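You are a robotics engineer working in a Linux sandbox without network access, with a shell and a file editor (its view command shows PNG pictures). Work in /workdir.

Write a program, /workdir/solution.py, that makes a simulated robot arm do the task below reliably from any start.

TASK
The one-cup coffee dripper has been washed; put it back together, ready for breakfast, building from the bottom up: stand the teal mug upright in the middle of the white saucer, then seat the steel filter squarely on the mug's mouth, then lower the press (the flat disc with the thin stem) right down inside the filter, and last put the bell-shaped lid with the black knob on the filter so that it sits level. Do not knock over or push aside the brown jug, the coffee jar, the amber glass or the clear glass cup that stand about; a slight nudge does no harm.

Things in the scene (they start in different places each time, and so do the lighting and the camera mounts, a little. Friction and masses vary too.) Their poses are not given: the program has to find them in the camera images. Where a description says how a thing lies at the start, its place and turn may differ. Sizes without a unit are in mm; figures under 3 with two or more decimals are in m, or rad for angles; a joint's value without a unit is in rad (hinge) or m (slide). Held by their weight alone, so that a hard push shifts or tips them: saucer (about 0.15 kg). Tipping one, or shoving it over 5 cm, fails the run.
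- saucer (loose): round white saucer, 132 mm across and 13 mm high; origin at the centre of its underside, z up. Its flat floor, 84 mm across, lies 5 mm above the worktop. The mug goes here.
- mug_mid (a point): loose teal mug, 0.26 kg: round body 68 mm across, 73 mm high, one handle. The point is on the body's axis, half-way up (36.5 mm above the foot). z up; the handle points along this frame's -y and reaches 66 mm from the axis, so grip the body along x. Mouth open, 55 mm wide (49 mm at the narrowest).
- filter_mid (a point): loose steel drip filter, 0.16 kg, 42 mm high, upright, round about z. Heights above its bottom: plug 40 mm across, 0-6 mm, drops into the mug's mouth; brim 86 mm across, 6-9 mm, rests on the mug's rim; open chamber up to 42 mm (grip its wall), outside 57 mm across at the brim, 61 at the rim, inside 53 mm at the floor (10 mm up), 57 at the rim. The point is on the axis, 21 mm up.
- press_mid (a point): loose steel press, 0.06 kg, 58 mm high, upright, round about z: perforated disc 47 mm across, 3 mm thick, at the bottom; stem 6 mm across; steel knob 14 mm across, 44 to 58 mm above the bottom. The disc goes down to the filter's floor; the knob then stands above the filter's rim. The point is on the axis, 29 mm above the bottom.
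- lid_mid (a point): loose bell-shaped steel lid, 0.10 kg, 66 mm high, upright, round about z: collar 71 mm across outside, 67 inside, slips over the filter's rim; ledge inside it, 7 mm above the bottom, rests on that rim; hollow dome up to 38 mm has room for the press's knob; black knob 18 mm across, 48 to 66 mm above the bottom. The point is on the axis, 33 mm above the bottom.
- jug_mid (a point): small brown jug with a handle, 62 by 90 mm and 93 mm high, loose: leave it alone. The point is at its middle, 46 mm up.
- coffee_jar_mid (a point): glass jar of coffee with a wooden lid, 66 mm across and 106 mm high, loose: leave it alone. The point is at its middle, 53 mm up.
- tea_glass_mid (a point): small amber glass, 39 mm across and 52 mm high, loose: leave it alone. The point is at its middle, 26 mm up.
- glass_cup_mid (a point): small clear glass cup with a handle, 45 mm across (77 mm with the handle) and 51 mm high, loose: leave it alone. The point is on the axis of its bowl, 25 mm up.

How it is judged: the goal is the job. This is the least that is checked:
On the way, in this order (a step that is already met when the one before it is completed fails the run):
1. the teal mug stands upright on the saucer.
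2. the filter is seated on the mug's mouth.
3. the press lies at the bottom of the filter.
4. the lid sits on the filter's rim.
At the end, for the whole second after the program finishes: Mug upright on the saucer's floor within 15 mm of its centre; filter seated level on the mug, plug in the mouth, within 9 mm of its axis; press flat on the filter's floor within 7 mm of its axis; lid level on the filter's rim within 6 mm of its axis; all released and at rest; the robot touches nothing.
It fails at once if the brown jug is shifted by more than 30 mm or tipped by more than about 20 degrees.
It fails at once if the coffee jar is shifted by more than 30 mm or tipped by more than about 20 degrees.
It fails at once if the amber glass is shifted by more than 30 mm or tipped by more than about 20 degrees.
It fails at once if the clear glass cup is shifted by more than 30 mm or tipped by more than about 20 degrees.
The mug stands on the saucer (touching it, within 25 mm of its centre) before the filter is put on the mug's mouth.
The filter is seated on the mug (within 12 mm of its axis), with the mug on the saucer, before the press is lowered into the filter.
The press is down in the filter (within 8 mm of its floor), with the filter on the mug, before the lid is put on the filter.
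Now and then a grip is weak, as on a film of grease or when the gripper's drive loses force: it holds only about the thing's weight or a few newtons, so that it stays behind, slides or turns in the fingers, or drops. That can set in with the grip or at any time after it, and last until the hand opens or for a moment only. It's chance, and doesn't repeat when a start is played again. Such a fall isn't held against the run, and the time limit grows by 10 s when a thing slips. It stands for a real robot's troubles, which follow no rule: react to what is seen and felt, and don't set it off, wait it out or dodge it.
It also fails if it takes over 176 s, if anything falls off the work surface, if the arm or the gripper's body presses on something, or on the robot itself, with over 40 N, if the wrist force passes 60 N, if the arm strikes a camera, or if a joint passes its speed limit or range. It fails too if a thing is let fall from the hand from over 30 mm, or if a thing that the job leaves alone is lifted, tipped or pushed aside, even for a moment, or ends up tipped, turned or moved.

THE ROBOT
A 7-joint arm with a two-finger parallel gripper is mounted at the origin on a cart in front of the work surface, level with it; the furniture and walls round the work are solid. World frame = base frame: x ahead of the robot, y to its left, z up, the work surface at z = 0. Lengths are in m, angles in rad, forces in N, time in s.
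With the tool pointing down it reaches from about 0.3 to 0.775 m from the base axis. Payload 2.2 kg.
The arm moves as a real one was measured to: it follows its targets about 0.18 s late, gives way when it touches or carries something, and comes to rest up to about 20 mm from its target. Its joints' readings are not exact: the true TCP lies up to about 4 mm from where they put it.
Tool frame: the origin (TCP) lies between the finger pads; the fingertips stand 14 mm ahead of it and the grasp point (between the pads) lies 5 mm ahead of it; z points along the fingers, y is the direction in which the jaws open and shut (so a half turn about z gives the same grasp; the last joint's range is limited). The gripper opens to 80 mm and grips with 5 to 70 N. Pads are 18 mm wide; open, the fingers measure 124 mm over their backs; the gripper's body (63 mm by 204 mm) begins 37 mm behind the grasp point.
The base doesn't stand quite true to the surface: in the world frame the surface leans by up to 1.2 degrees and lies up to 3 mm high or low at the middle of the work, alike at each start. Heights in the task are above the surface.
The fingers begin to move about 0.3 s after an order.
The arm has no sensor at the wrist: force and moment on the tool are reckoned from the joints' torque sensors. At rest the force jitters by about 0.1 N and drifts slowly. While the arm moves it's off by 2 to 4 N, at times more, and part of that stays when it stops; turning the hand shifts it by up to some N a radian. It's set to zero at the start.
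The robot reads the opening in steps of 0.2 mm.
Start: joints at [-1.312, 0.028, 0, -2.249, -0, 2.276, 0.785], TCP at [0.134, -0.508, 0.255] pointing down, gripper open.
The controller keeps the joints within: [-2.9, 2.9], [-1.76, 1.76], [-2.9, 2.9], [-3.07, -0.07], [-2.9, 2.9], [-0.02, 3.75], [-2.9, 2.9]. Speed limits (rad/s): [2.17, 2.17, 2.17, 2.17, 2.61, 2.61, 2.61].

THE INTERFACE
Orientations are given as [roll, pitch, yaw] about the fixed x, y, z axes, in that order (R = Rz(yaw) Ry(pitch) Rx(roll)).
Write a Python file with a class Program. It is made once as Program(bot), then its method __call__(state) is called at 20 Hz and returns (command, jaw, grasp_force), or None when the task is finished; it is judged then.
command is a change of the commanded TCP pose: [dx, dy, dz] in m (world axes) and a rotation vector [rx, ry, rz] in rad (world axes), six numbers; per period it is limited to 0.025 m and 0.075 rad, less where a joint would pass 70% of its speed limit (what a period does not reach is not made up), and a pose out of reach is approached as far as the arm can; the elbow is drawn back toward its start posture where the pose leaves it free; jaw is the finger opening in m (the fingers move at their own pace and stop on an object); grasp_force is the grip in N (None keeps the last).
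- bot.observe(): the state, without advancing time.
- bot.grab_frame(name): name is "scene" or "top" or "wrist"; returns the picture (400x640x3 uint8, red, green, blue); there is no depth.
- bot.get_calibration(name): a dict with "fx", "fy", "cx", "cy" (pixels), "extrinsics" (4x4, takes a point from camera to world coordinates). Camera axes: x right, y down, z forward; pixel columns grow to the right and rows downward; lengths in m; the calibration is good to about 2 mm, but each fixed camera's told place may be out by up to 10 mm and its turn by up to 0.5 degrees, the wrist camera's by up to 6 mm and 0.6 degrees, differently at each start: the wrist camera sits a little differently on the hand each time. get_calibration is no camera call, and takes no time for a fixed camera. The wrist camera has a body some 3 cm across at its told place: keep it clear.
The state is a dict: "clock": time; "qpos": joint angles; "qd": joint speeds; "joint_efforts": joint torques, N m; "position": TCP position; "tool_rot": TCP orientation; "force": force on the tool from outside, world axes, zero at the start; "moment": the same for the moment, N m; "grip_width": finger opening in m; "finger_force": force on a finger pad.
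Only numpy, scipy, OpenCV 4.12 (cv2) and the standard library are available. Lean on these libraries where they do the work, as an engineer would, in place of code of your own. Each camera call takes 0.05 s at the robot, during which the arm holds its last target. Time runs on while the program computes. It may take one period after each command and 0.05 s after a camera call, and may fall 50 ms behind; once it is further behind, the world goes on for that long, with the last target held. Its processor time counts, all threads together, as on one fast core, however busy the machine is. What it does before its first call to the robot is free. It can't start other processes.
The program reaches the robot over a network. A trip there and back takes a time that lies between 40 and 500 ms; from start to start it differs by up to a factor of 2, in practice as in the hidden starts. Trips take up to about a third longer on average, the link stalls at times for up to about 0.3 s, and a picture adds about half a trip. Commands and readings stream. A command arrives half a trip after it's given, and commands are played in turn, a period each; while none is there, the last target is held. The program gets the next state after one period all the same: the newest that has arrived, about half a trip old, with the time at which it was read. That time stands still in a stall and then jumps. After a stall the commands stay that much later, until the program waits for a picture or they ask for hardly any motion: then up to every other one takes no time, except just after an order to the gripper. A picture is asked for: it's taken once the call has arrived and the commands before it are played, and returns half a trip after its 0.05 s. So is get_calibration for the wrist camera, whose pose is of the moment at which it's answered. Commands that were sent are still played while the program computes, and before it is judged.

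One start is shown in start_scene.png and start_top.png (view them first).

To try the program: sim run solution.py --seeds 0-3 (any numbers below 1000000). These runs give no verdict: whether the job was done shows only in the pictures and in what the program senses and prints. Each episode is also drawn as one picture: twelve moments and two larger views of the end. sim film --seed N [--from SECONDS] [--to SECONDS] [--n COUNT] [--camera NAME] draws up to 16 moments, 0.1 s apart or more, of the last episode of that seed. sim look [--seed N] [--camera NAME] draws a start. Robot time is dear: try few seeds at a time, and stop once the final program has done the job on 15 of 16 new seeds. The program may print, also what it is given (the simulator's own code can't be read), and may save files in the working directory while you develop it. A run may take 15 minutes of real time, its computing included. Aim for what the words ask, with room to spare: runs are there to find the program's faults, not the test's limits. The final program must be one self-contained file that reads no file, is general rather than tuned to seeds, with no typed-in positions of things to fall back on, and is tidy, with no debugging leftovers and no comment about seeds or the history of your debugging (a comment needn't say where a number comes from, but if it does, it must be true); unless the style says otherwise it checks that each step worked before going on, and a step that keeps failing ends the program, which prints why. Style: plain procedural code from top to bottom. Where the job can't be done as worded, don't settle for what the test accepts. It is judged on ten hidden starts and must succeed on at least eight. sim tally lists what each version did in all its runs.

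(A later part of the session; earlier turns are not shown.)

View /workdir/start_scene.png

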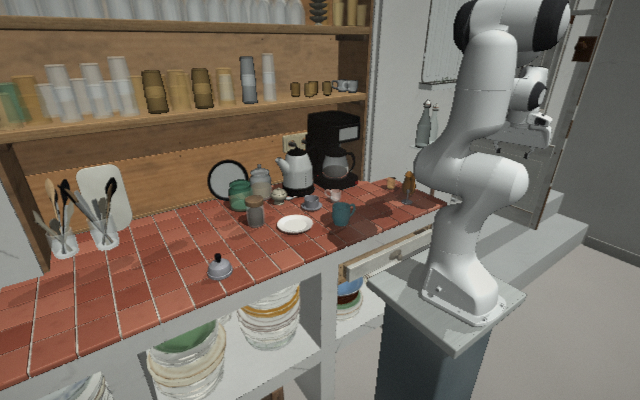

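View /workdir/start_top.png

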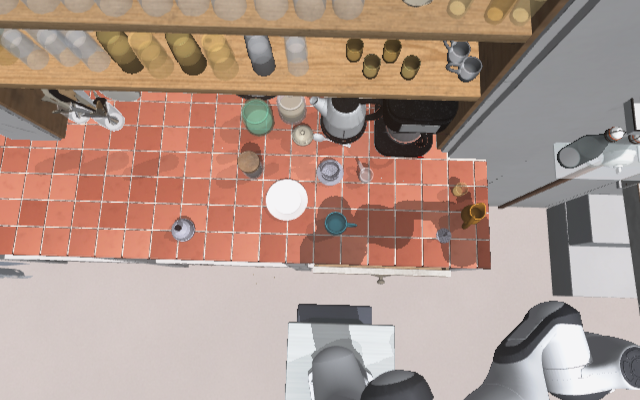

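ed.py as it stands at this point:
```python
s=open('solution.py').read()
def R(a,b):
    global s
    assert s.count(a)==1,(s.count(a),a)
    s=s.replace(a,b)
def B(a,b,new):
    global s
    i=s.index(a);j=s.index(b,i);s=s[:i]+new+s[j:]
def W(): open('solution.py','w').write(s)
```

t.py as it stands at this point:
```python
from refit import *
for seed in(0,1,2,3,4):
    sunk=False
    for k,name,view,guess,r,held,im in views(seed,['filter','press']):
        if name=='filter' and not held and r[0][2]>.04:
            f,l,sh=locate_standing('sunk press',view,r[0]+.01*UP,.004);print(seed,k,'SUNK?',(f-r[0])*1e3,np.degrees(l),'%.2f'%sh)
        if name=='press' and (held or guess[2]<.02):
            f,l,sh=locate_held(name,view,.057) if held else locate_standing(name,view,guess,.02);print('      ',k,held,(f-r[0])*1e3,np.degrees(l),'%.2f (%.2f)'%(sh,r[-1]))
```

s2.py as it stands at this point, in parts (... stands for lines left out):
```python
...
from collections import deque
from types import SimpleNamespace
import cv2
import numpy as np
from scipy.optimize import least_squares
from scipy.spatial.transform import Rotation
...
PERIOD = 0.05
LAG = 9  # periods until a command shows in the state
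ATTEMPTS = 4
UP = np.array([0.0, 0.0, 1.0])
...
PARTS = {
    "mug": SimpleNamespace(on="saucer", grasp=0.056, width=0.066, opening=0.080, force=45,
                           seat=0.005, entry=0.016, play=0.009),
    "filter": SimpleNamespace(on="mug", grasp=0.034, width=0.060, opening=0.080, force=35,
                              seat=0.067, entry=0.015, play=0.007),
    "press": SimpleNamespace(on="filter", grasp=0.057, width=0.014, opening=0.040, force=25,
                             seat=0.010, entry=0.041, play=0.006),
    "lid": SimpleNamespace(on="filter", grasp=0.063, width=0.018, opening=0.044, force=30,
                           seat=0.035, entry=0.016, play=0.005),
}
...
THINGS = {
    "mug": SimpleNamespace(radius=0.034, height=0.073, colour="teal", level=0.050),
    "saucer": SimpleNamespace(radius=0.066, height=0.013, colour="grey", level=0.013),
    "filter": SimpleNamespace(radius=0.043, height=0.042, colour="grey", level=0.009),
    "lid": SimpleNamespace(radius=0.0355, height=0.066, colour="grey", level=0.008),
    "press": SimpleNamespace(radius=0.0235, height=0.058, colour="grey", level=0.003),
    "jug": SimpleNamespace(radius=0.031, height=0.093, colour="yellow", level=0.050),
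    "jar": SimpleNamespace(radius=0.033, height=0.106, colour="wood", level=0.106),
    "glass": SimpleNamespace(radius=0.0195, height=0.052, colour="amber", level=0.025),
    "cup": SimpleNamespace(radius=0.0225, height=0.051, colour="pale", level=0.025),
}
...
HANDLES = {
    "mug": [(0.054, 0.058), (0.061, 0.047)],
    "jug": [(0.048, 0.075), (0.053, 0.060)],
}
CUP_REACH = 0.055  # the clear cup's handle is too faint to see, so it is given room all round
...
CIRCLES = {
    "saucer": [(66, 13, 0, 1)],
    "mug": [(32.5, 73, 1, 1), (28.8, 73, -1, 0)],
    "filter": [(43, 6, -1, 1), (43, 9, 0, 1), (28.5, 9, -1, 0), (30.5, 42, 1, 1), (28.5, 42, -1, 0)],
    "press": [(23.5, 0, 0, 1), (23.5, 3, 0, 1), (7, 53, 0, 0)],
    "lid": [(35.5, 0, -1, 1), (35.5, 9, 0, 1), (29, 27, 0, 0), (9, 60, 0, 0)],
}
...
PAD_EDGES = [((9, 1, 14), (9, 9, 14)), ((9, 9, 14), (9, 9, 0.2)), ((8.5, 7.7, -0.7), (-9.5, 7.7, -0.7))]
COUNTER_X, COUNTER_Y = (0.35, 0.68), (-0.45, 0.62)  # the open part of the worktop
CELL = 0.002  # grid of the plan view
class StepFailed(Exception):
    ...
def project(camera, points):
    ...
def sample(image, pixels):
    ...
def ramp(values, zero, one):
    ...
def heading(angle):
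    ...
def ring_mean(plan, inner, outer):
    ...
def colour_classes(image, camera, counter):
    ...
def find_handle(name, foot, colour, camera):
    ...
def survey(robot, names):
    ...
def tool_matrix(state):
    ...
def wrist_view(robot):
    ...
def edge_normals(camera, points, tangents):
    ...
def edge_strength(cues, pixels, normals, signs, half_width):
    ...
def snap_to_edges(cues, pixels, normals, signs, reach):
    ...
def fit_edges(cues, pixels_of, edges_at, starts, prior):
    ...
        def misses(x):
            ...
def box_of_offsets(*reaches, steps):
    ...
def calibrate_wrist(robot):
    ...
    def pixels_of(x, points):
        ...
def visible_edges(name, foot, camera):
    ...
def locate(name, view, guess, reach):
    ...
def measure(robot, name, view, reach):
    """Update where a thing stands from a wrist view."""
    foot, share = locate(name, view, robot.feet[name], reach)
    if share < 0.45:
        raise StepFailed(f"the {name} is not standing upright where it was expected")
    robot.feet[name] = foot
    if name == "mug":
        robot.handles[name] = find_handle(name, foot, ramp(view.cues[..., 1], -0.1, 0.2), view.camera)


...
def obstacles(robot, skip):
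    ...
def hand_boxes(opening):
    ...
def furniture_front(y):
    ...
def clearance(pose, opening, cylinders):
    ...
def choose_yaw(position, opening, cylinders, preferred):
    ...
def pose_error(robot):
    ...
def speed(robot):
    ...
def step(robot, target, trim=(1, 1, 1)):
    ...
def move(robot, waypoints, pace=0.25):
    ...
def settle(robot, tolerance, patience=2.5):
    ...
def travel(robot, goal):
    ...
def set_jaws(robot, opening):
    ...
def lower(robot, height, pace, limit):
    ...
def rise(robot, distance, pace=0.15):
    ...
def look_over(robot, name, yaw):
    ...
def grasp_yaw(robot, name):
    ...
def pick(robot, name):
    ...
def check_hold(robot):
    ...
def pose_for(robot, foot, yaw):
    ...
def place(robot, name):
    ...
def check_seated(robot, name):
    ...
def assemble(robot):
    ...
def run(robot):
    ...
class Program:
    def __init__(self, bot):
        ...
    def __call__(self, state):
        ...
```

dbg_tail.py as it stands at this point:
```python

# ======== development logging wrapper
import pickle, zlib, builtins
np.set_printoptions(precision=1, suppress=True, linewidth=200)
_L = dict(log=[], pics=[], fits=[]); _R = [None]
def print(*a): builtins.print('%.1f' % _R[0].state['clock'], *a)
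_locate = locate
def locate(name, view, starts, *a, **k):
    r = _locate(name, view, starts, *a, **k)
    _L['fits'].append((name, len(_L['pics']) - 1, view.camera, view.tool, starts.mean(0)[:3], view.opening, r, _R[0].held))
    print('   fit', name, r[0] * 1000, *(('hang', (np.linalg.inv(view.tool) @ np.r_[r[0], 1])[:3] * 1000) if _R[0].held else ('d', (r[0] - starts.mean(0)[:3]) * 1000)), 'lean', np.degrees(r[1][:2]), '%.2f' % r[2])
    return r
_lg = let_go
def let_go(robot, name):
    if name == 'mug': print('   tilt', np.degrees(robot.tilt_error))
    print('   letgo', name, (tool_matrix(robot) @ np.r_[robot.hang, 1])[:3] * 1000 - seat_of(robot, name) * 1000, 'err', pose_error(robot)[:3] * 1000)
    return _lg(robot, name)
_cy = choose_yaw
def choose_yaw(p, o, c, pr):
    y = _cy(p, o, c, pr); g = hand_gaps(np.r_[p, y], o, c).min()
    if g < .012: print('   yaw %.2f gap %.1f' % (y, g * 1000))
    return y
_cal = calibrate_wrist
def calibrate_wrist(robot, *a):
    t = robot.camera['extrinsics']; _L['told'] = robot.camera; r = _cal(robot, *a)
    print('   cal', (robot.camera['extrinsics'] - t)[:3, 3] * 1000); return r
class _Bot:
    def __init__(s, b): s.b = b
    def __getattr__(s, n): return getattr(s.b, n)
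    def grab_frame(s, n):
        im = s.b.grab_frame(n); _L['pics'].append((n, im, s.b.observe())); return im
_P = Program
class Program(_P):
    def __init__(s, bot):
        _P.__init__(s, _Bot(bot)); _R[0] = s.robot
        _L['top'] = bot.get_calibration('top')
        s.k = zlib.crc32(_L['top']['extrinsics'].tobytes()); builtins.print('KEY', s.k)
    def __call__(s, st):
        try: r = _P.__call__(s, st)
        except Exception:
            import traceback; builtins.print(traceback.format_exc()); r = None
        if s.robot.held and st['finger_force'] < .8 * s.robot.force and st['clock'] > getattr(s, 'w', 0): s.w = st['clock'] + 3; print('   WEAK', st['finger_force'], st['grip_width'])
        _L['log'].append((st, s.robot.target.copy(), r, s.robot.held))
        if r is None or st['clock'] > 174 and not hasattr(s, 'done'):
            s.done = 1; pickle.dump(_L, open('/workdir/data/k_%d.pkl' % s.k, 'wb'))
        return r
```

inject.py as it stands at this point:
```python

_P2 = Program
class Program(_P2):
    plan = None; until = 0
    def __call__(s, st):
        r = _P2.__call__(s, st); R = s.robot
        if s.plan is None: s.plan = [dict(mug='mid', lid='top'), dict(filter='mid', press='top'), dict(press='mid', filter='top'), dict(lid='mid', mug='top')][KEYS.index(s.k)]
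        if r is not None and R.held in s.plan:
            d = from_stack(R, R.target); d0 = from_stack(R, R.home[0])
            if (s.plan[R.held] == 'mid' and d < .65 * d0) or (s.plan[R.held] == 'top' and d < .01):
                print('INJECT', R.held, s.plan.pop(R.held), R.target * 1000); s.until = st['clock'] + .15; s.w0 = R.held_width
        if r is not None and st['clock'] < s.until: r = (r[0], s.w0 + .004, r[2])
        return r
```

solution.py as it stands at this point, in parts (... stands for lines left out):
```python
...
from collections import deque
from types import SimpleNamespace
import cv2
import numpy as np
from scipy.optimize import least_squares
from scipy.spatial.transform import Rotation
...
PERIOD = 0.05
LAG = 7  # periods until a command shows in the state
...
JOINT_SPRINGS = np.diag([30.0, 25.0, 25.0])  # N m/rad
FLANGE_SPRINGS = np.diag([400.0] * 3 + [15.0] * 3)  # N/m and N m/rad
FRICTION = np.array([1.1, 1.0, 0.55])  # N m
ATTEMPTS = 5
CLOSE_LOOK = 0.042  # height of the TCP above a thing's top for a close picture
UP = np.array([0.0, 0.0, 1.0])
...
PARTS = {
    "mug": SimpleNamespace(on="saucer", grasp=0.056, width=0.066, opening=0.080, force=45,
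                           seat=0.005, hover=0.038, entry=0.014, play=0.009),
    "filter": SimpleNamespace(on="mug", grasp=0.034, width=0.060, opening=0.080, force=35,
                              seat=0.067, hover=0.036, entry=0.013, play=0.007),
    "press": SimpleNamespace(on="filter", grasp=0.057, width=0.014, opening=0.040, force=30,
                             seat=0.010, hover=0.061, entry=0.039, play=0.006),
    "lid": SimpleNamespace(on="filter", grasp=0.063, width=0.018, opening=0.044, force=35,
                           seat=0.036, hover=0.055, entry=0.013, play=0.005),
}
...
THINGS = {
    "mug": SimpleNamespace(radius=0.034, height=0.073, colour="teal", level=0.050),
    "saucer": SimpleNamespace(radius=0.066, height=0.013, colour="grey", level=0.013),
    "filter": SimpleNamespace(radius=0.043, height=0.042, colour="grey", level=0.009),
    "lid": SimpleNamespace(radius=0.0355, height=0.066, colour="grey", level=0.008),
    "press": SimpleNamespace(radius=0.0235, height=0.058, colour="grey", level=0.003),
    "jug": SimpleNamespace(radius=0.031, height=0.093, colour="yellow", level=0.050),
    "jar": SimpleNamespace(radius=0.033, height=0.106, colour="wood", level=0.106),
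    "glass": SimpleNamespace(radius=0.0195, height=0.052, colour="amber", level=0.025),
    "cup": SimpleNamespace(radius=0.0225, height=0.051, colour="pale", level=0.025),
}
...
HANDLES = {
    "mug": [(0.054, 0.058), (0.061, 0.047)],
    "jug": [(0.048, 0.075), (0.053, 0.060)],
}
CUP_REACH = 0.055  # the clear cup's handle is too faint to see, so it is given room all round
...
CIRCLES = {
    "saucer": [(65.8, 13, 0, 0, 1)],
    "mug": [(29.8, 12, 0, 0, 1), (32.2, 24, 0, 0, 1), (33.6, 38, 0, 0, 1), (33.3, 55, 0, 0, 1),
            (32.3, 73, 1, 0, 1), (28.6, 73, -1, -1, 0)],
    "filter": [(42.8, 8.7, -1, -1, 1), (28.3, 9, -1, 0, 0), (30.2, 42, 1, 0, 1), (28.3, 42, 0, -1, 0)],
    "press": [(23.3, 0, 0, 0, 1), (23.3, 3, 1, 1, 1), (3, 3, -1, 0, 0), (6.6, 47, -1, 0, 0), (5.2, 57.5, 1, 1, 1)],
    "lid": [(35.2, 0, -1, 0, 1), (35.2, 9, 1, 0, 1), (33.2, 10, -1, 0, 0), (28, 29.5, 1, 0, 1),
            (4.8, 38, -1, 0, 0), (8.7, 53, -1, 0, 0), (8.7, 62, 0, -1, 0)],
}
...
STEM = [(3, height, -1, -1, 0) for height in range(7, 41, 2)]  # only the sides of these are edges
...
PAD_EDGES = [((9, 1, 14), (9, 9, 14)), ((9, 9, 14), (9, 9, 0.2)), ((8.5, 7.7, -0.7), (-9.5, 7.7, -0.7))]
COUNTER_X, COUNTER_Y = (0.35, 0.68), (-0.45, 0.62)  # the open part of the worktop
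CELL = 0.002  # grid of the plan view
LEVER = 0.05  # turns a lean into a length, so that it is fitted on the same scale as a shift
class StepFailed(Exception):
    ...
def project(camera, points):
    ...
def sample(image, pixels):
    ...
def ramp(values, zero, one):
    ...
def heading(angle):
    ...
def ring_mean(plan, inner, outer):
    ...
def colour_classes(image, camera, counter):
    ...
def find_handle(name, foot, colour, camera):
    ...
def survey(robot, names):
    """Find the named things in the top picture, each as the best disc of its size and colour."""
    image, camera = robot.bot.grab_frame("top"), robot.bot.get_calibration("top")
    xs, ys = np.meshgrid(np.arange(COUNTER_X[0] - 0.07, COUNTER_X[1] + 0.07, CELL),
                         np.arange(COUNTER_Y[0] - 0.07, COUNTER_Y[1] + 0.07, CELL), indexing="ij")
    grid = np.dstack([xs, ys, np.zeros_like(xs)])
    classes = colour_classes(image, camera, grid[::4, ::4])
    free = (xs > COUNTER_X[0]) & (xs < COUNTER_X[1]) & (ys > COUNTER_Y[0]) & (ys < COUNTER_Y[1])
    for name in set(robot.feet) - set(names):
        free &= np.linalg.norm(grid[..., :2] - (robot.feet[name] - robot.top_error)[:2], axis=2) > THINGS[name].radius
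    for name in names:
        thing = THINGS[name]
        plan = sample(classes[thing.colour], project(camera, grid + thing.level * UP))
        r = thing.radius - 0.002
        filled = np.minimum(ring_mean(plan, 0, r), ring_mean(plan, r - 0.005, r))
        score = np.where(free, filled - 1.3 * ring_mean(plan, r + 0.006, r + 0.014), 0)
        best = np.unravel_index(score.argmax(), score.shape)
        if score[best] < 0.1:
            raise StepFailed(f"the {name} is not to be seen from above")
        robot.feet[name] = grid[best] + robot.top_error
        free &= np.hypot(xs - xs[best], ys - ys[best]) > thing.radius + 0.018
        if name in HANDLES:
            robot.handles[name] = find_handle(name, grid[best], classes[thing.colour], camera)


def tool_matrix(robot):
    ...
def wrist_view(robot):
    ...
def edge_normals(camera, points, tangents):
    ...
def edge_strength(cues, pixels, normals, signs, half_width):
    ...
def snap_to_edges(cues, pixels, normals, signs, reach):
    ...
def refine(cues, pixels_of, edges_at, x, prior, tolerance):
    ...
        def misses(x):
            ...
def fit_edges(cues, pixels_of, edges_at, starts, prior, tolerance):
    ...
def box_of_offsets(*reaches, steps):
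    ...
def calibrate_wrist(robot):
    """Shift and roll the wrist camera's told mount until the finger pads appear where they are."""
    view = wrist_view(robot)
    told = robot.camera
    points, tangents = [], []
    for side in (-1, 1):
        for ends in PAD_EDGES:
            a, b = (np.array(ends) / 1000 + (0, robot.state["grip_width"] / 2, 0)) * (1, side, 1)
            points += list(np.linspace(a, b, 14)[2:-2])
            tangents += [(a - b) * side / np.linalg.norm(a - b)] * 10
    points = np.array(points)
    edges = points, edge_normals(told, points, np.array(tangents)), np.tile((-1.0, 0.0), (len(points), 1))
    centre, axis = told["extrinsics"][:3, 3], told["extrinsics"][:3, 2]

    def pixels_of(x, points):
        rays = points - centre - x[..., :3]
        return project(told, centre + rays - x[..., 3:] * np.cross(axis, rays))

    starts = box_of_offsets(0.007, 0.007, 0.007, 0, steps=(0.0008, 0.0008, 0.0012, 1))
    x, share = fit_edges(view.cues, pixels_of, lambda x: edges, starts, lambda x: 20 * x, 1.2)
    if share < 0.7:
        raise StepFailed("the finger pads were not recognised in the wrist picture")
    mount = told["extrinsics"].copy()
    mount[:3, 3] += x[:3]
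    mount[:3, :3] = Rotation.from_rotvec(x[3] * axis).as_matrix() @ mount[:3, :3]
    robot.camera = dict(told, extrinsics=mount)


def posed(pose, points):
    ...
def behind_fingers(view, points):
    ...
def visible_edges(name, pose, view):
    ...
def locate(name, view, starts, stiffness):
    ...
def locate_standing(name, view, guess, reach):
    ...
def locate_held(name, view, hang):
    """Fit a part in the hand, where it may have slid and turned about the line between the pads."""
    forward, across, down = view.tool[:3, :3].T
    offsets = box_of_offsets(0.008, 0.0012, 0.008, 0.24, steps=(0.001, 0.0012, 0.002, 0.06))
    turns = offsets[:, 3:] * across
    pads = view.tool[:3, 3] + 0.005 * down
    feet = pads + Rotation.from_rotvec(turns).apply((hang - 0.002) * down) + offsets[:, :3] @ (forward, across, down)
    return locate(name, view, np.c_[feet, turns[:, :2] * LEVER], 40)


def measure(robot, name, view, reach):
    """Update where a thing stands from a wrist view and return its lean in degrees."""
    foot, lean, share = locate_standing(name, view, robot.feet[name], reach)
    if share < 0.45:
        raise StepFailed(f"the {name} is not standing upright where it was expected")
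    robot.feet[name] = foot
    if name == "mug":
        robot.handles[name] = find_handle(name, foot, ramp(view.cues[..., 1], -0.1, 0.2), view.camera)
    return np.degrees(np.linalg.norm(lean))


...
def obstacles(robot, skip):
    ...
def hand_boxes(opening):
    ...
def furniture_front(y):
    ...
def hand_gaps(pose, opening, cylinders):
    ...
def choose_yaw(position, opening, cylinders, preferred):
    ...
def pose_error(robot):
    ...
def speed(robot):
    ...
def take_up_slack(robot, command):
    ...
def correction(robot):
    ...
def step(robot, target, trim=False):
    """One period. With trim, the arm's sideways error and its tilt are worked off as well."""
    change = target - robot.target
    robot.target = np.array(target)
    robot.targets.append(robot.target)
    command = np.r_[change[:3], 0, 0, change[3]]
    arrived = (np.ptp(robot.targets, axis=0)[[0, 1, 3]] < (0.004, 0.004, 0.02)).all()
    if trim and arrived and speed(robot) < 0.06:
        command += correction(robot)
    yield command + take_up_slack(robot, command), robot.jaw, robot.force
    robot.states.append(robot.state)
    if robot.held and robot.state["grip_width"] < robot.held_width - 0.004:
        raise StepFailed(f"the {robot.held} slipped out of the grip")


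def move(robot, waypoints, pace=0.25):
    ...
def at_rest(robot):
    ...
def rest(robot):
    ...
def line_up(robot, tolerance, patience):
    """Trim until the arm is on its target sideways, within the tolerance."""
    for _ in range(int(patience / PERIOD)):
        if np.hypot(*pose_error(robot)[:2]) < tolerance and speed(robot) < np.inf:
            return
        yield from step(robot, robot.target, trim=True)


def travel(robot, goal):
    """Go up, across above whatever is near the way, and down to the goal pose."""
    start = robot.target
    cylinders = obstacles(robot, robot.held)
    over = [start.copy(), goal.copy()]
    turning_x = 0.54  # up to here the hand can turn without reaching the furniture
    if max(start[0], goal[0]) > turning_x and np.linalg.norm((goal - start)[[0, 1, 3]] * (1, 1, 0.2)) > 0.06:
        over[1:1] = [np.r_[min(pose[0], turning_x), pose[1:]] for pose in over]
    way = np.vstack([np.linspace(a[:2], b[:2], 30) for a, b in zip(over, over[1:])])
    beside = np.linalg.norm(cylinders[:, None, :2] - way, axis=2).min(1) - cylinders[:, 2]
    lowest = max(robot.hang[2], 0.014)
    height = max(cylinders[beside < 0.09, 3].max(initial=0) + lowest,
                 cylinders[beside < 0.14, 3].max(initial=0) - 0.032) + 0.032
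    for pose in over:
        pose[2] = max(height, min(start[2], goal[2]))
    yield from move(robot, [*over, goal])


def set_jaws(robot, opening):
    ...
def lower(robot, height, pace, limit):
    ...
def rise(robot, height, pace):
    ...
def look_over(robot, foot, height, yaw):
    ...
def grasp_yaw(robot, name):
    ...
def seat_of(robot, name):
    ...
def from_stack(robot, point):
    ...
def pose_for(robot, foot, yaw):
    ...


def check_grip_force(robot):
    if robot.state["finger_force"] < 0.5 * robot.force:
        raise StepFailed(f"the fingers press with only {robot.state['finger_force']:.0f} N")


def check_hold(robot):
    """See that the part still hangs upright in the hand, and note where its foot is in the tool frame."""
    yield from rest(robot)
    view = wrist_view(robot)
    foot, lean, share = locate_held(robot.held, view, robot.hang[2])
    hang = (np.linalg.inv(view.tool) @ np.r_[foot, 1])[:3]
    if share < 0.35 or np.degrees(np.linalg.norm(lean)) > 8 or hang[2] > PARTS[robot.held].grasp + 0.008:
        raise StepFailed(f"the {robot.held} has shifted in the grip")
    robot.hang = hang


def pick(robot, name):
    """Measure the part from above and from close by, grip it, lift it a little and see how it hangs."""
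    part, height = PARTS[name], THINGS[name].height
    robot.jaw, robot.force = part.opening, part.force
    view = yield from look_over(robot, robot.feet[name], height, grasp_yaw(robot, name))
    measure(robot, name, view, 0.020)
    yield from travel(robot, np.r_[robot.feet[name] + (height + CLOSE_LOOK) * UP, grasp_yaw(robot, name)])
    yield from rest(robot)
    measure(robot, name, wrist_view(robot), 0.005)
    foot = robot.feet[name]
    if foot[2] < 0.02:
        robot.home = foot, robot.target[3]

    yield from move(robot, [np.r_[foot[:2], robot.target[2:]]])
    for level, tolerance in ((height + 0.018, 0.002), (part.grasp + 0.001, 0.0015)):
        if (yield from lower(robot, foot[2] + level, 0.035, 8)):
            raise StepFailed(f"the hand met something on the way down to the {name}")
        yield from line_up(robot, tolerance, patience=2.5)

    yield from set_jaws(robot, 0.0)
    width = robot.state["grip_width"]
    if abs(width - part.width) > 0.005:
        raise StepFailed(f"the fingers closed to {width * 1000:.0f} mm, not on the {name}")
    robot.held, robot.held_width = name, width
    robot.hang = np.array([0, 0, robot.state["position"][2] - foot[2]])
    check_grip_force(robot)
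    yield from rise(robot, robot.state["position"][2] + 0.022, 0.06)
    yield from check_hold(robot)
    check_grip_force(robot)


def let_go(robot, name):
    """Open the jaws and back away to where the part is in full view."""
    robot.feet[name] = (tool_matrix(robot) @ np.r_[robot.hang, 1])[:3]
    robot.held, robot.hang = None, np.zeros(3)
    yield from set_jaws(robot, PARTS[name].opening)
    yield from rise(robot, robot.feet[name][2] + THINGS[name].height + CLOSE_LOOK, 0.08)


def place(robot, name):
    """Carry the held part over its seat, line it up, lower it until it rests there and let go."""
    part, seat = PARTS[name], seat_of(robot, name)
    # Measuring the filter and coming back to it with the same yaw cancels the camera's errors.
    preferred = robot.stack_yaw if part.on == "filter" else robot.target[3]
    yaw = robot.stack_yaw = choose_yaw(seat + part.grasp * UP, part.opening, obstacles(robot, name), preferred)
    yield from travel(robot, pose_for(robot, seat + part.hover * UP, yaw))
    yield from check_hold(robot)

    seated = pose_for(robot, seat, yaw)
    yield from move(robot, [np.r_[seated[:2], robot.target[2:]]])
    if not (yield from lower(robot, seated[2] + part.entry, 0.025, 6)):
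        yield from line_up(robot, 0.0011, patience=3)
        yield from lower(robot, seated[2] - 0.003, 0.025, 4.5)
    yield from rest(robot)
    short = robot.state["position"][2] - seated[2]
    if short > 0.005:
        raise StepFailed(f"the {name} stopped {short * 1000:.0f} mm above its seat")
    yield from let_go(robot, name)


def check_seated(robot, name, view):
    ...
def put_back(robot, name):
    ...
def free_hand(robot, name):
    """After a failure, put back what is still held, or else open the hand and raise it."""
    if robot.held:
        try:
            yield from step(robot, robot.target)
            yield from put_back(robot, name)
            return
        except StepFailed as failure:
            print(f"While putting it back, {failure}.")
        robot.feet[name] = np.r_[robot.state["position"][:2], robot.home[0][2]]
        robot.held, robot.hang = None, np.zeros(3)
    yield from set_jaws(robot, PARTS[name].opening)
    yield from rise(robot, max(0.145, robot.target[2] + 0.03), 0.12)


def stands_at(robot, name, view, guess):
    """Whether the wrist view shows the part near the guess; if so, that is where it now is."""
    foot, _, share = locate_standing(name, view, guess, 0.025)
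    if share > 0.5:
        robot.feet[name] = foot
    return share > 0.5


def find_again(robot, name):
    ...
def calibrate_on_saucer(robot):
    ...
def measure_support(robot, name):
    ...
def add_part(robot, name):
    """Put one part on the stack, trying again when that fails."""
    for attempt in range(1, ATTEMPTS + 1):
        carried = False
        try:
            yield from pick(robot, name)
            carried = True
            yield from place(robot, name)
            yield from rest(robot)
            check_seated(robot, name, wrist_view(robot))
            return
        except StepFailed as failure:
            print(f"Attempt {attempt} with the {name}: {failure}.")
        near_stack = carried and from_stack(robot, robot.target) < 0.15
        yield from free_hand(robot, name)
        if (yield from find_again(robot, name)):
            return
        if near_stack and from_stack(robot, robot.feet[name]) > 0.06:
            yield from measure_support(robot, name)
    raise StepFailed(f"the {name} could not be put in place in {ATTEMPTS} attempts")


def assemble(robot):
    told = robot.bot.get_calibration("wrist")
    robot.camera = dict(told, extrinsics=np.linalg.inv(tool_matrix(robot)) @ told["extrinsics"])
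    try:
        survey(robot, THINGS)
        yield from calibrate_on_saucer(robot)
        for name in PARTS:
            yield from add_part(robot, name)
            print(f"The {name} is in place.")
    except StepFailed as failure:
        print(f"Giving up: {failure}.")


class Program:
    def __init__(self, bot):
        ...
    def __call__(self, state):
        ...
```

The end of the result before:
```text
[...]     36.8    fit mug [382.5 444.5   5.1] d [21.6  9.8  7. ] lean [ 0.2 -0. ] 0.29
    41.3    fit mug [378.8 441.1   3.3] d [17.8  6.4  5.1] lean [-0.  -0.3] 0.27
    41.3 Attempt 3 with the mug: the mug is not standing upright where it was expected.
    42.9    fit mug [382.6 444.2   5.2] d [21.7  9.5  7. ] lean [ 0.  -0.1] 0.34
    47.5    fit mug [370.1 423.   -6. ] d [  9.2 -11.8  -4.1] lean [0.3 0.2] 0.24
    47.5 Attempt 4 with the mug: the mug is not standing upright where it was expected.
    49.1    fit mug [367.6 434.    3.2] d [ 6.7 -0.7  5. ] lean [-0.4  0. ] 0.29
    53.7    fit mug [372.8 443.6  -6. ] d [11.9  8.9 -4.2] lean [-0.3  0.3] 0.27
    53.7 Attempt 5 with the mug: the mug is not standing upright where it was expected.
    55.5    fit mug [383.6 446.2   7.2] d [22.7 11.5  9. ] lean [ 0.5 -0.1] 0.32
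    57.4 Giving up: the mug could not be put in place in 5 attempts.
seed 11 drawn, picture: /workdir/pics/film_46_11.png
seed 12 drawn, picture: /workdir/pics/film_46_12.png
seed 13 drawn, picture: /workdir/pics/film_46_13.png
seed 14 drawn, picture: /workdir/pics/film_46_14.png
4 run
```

```bash
cd /workdir; python3 - <<'E'
import pickle,cv2,numpy as np
V=[]
for s,ts in((11,(36.9,45.9)),(12,(40.2,50.4)),(13,(73.1,80.9)),(14,(26.9,35.1))):
    L=pickle.load(open(f'data/run_{s}.pkl','rb'));W=[p for p in L['pics'] if p[0]=='wrist'];T=[p for p in L['pics'] if p[0]=='top']
    V.append(np.hstack([min(W,key=lambda p:abs(p[2]['clock']-t))[1] for t in ts]+[cv2.resize(T[1][1][90:290,170:490],None,fx=2,fy=2)])[...,::-1])
cv2.imwrite('m.png',np.vstack(V))
E
```

View /workdir/m.png

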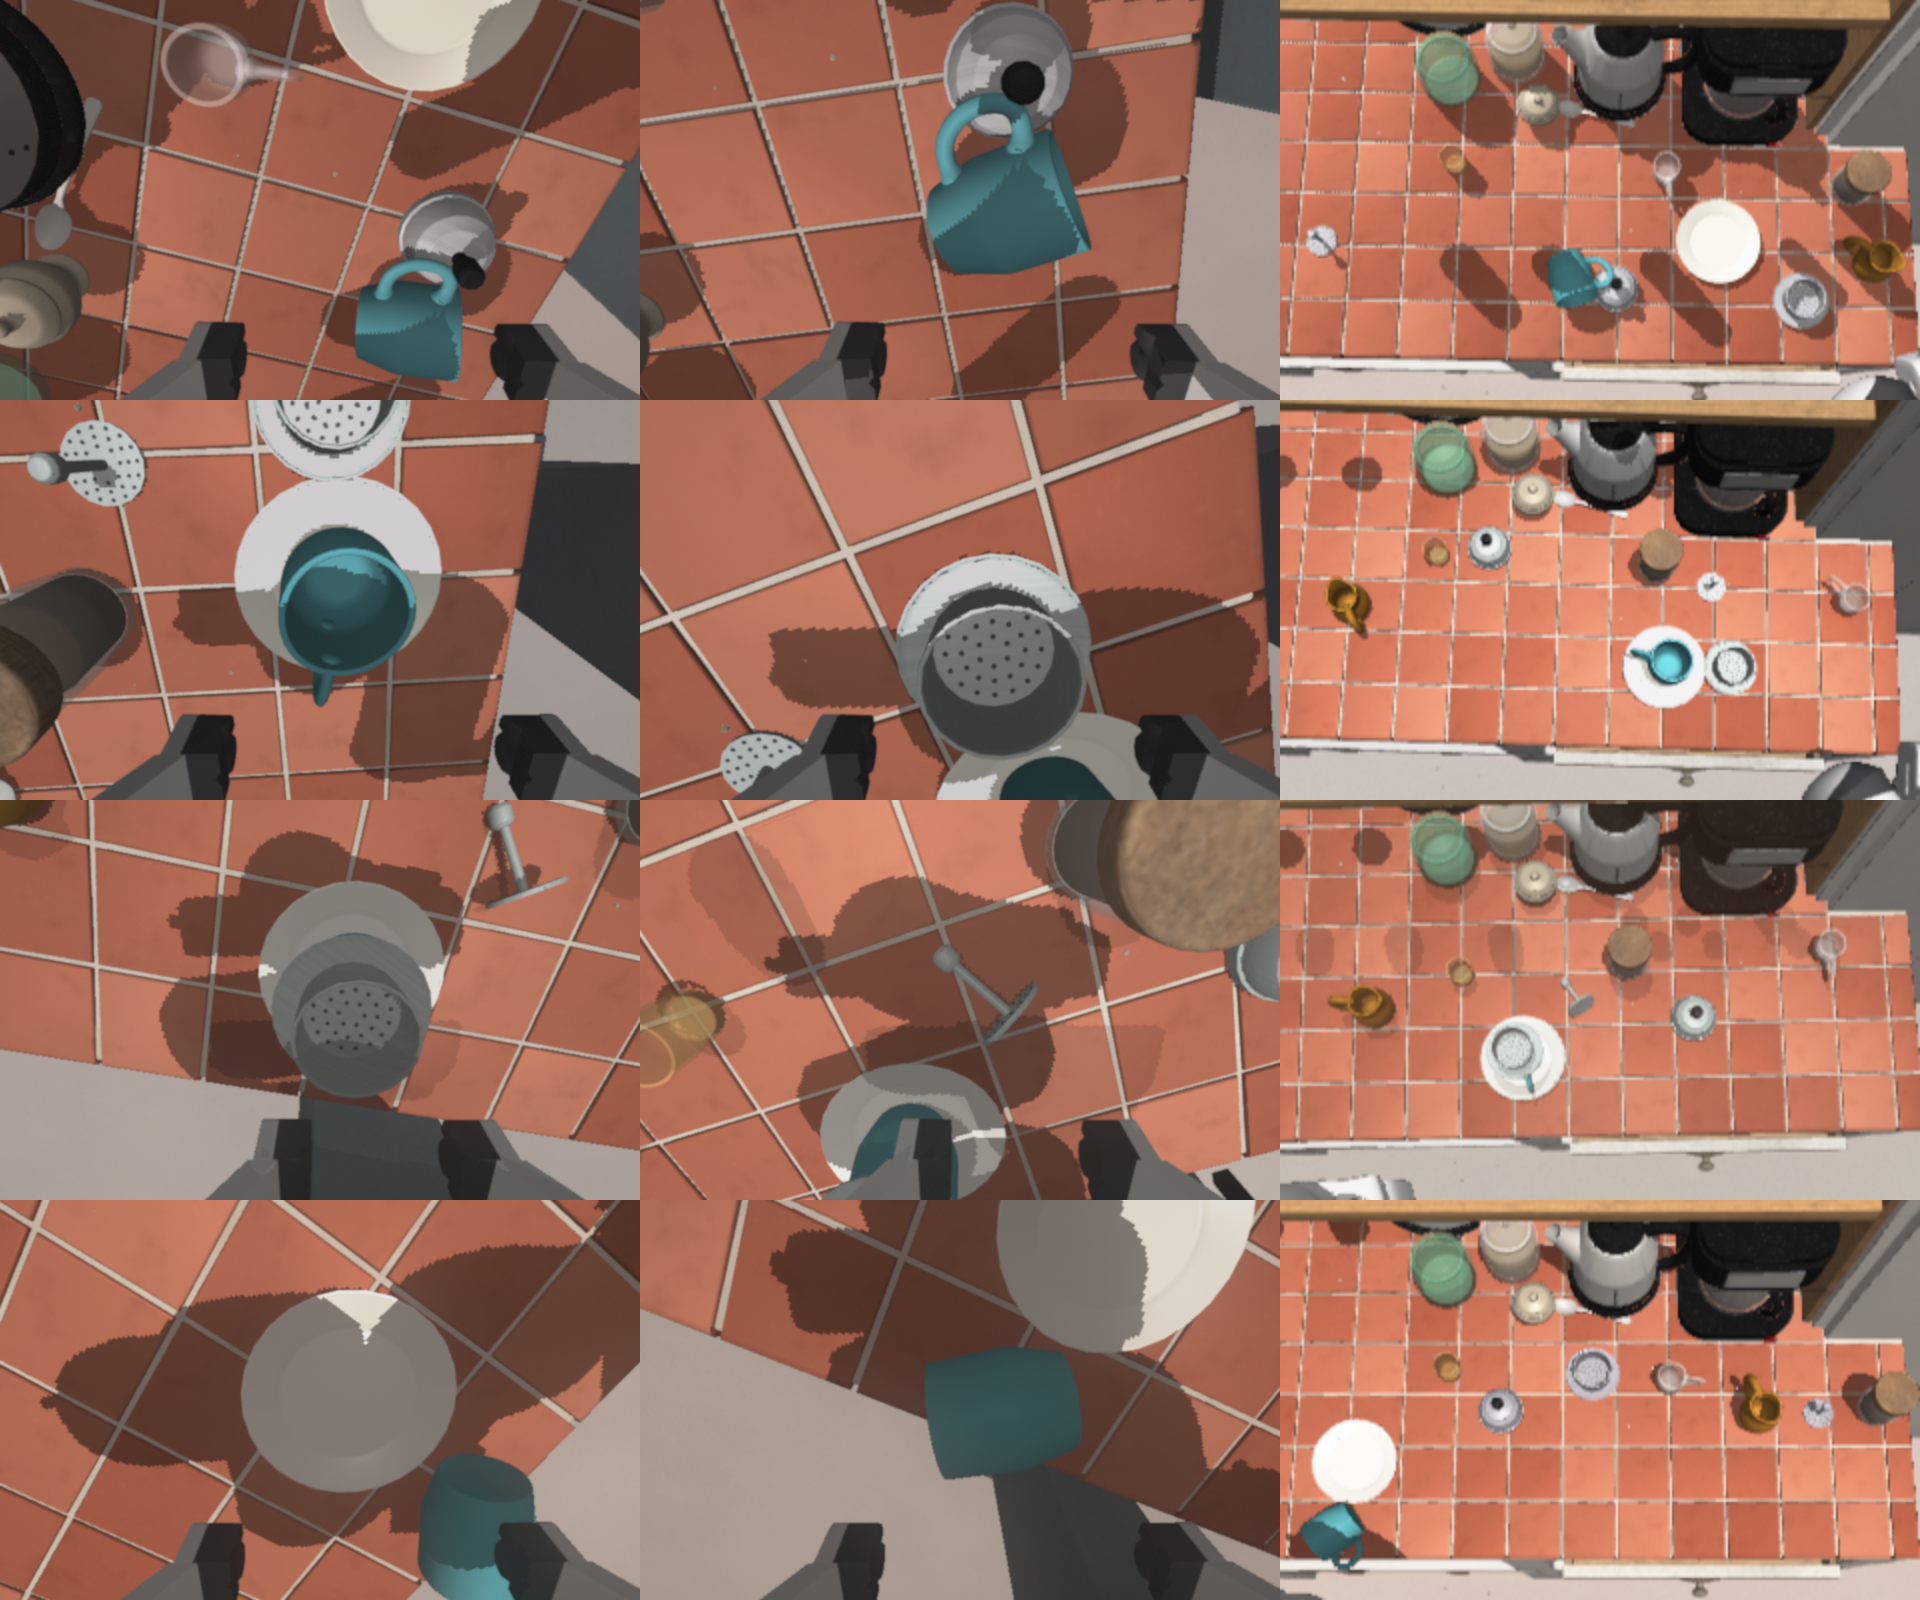

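```bash
cd /workdir; python3 - <<'E'
from ed import *
R("box_of_offsets(0.007, 0.007, 0.007, 0,","box_of_offsets(0.008, 0.008, 0.010, 0,")
R('''    offsets = box_of_offsets(0.008, 0.0012, 0.008, 0.24, steps=(0.001, 0.0012, 0.002, 0.06))
''','''    offsets = box_of_offsets(0.008, 0.0012, 0.012, 0.24, steps=(0.001, 0.0012, 0.002, 0.06)) + (0, 0, 0.008, 0)
''')
R("(hang - 0.002) * down","(hang - 0.005) * down")
R('''    """Update where a thing stands from a wrist view and return its lean in degrees."""''','''    """Update where a thing stands from a wrist view."""''')
R("    robot.feet[name] = foot\n    if name == \"mug\"","    robot.feet[name], robot.leans[name] = foot, lean\n    if name == \"mug\"")
R("    return np.degrees(np.linalg.norm(lean))\n","")
R("feet={}, ","feet={}, leans={}, ")
R("def travel(robot, goal):","def travel(robot, goal, margin=0.032):")
R("- 0.032) + 0.032","- 0.032) + margin")
R('''    if robot.held and robot.state["grip_width"] < robot.held_width - 0.004:
''','''    if robot.held and fingers_empty(robot):
''')
R("def step(",'''def fingers_empty(robot):
    return robot.state["grip_width"] < robot.held_width - 0.004


def step(''')
B("def check_hold","def pick",'''def measure_hold(robot):
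    """Note where the held part's foot is in the tool frame, and return the part's lean."""
    yield from rest(robot)
    view = wrist_view(robot)
    foot, lean, share = locate_held(robot.held, view, robot.hang[2])
    if share < 0.35 or np.linalg.norm(lean) > 0.2:
        raise StepFailed(f"the {robot.held} has turned in the grip")
    robot.hang = (np.linalg.inv(view.tool) @ np.r_[foot, 1])[:3]
    return np.linalg.norm(lean)


''')
R('''    yield from check_hold(robot)
    check_grip_force(robot)
''','''    yield from measure_hold(robot)
    check_grip_force(robot)
    if robot.hang[2] > gripped_at + 0.006:
        raise StepFailed(f"the {name} slides in the grip")
''')
R('''    robot.held, robot.held_width = name, width
    robot.hang = np.array([0, 0, robot.state["position"][2] - foot[2]])
''','''    gripped_at = robot.state["position"][2] - foot[2]
    robot.held, robot.held_width, robot.hang = name, width, gripped_at * UP
''')
B("def let_go","def place",'''def let_go(robot, name, foot):
    """Open the jaws, leaving the part at that foot, and back away to where it is in full view."""
    robot.feet[name] = foot
    robot.held, robot.hang = None, np.zeros(3)
    yield from set_jaws(robot, PARTS[name].opening)
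    yield from rise(robot, max(foot[2] + THINGS[name].height + CLOSE_LOOK, robot.target[2] + 0.03), 0.08)


''')
B("    yield from check_hold(robot)\n\n    seated","def stands_at",'''    lean = yield from measure_hold(robot)

    # A leaning part touches down sooner, on its low edge, and drops level when it is let go.
    seated = pose_for(robot, seat + lean * 0.7 * THINGS[name].radius * UP, yaw)
    yield from move(robot, [np.r_[seated[:2], robot.target[2:]]])
    if not (yield from lower(robot, seated[2] + part.entry, 0.025, 6)):
        yield from line_up(robot, 0.0011, patience=3)
        yield from lower(robot, seated[2] - 0.004, 0.025, 4.5)
    yield from rest(robot)
    short = robot.state["position"][2] - seated[2]
    if short > 0.0045:
        raise StepFailed(f"the {name} stopped {short * 1000:.0f} mm above its seat")
    yield from let_go(robot, name, seat)


def check_seated(robot, name, view):
    """See that the part sits where it belongs, as level as the saucer, and say how well."""
    if name == "press":
        measure(robot, "filter", view, 0.006)
    seat = robot.feet[name] = seat_of(robot, name)
    measure(robot, name, view, 0.010)
    aside, high = np.hypot(*(robot.feet[name] - seat)[:2]), robot.feet[name][2] - seat[2]
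    askew = np.degrees(np.linalg.norm(robot.leans[name] - robot.leans["saucer"]))
    account = f"{aside * 1000:.1f} mm aside, {high * 1000:.1f} mm high and {askew:.1f} degrees askew"
    if aside > PARTS[name].play or abs(high) > (0.006 if name == "press" else 0.0045) or askew > 4:
        raise StepFailed(f"the {name} sits {account}")
    print(f"The {name} is in place: {account}.")


def put_back(robot, name):
    """Set the held part down where it came from."""
    foot, yaw = robot.home
    goal = pose_for(robot, foot, yaw)
    if np.hypot(*(goal - robot.target)[:2]) > 0.015:
        yield from travel(robot, goal + (0, 0, 0.045, 0), margin=0.045)
    yield from lower(robot, goal[2] - 0.004, 0.025, 5)
    yield from rest(robot)
    yield from let_go(robot, name, foot)


def free_hand(robot, name):
    """After a failure, put back what is still held, or else open the hand and raise it."""
    if robot.held and not fingers_empty(robot):
        try:
            yield from put_back(robot, name)
            return
        except StepFailed as failure:
            print(f"While putting it back, {failure}.")
    if robot.held:
        robot.feet[name] = np.r_[robot.state["position"][:2], robot.home[0][2]]
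        robot.held, robot.hang = None, np.zeros(3)
    yield from set_jaws(robot, PARTS[name].opening)
    yield from rise(robot, max(0.145, robot.target[2] + 0.03), 0.12)


''')
R('''            print(f"The {name} is in place.")
''','')
R('''    except StepFailed as failure:
        print(f"Giving up''','''        print("The dripper is ready.")
    except StepFailed as failure:
        print(f"Giving up''')
W()
s=open('dbg_tail.py').read().replace("def let_go(robot, name):","def let_go(robot, name, foot):").replace("_lg(robot, name)","_lg(robot, name, foot)")
s=s.replace("        _L['log'].append","""        R = s.robot
        if R.top_error.any():
            B = SimpleNamespace(feet={k: R.feet[k] for k in ('jug', 'jar', 'glass', 'cup')}, handles=R.handles, held=None); c = obstacles(B, None)
            g = hand_gaps(np.r_[st['position'], st['tool_rot'][2]], st['grip_width'], c).reshape(3, -1); G = s.__dict__.setdefault('G', {})
            cur = dict(hand=g[:, :-1].min(), furn=g[:, -1].min())
            if R.held:
                o = obstacles(R, R.held); o = o[np.hypot(*(o[:, :2] - R.feet['saucer'][:2]).T) > (.07 if from_stack(R, st['position']) < .02 else -1)]
                cur['part'] = np.maximum(np.hypot(*(o[:, :2] - st['position'][:2]).T) - o[:, 2] - THINGS[R.held].radius, st['position'][2] - R.hang[2] - o[:, 3]).min()
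            for k, v in cur.items(): G[k] = min(G.get(k, (9,)), (round(float(v) * 1000, 1), round(st['clock'], 1)), key=lambda a: a[0] if len(a) > 1 else 1e9)
            if r is None: print('GAPS', G)
        _L['log'].append""")
open('dbg_tail.py','w').write(s)
E
mkdir -p looks; for s in $(seq 200 259); do f=$(sim look --seed $s --camera top | awk '{print $2}'); mv $f looks/$s.png; done
sed 's/^        robot.feet\[name\] = grid\[best\] + robot.top_error/&; robot.sc[name]=(score[best], score[np.hypot(xs - xs[best], ys - ys[best]) > thing.radius + 0.02].max())/' solution.py > s2.py
cat > t.py <<'E'
import pickle,glob
from s2 import *
d=pickle.load(open('data/start_00.pkl','rb'));O=[];c=d['top'][1]
for f in sorted(glob.glob('looks/*')):
    im=cv2.imread(f)[...,::-1].copy()
    r=SimpleNamespace(bot=SimpleNamespace(grab_frame=lambda n:im,get_calibration=lambda n:c),feet={},handles={},held=None,top_error=np.zeros(3),sc={})
    try: survey(r,THINGS)
    except StepFailed as e: print(f,e)
    w={k:np.round(v,2) for k,v in r.sc.items() if v[0]<.35 or v[0]-v[1]<.25}
    if w: print(f,w)
    v=cv2.resize(im[...,::-1],None,fx=1.15,fy=1.15)
    for n,p in r.feet.items():
        q=project(c,p+THINGS[n].level*UP)*1.15;cv2.putText(v,n[:3],(int(q[0]-10),int(q[1]+3)),0,.38,(255,0,0) if n!='mug' else (0,255,255))
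    O.append(v[150:315,130:600])
cv2.imwrite('m.png',np.vstack([np.hstack(O[i:i+4]) for i in range(0,60,4)]))
E
python3 t.py
```

View /workdir/m.png

```text
looks/207.png {'filter': array([0.34, 0.26], dtype=float32), 'lid': array([0.32, 0.31], dtype=float32), 'jar': array([0.25, 0.23], dtype=float32)}
looks/214.png {'jug': array([0.24, 0.05], dtype=float32)}
looks/218.png {'press': array([0.84, 0.62], dtype=float32)}
looks/222.png {'jug': array([0.33, 0.05], dtype=float32)}
looks/223.png {'cup': array([0.45, 0.22], dtype=float32)}
looks/228.png {'cup': array([0.45, 0.22], dtype=float32)}
looks/231.png {'jug': array([0.34, 0.07], dtype=float32)}
looks/255.png {'glass': array([0.62, 0.41], dtype=float32)}
```

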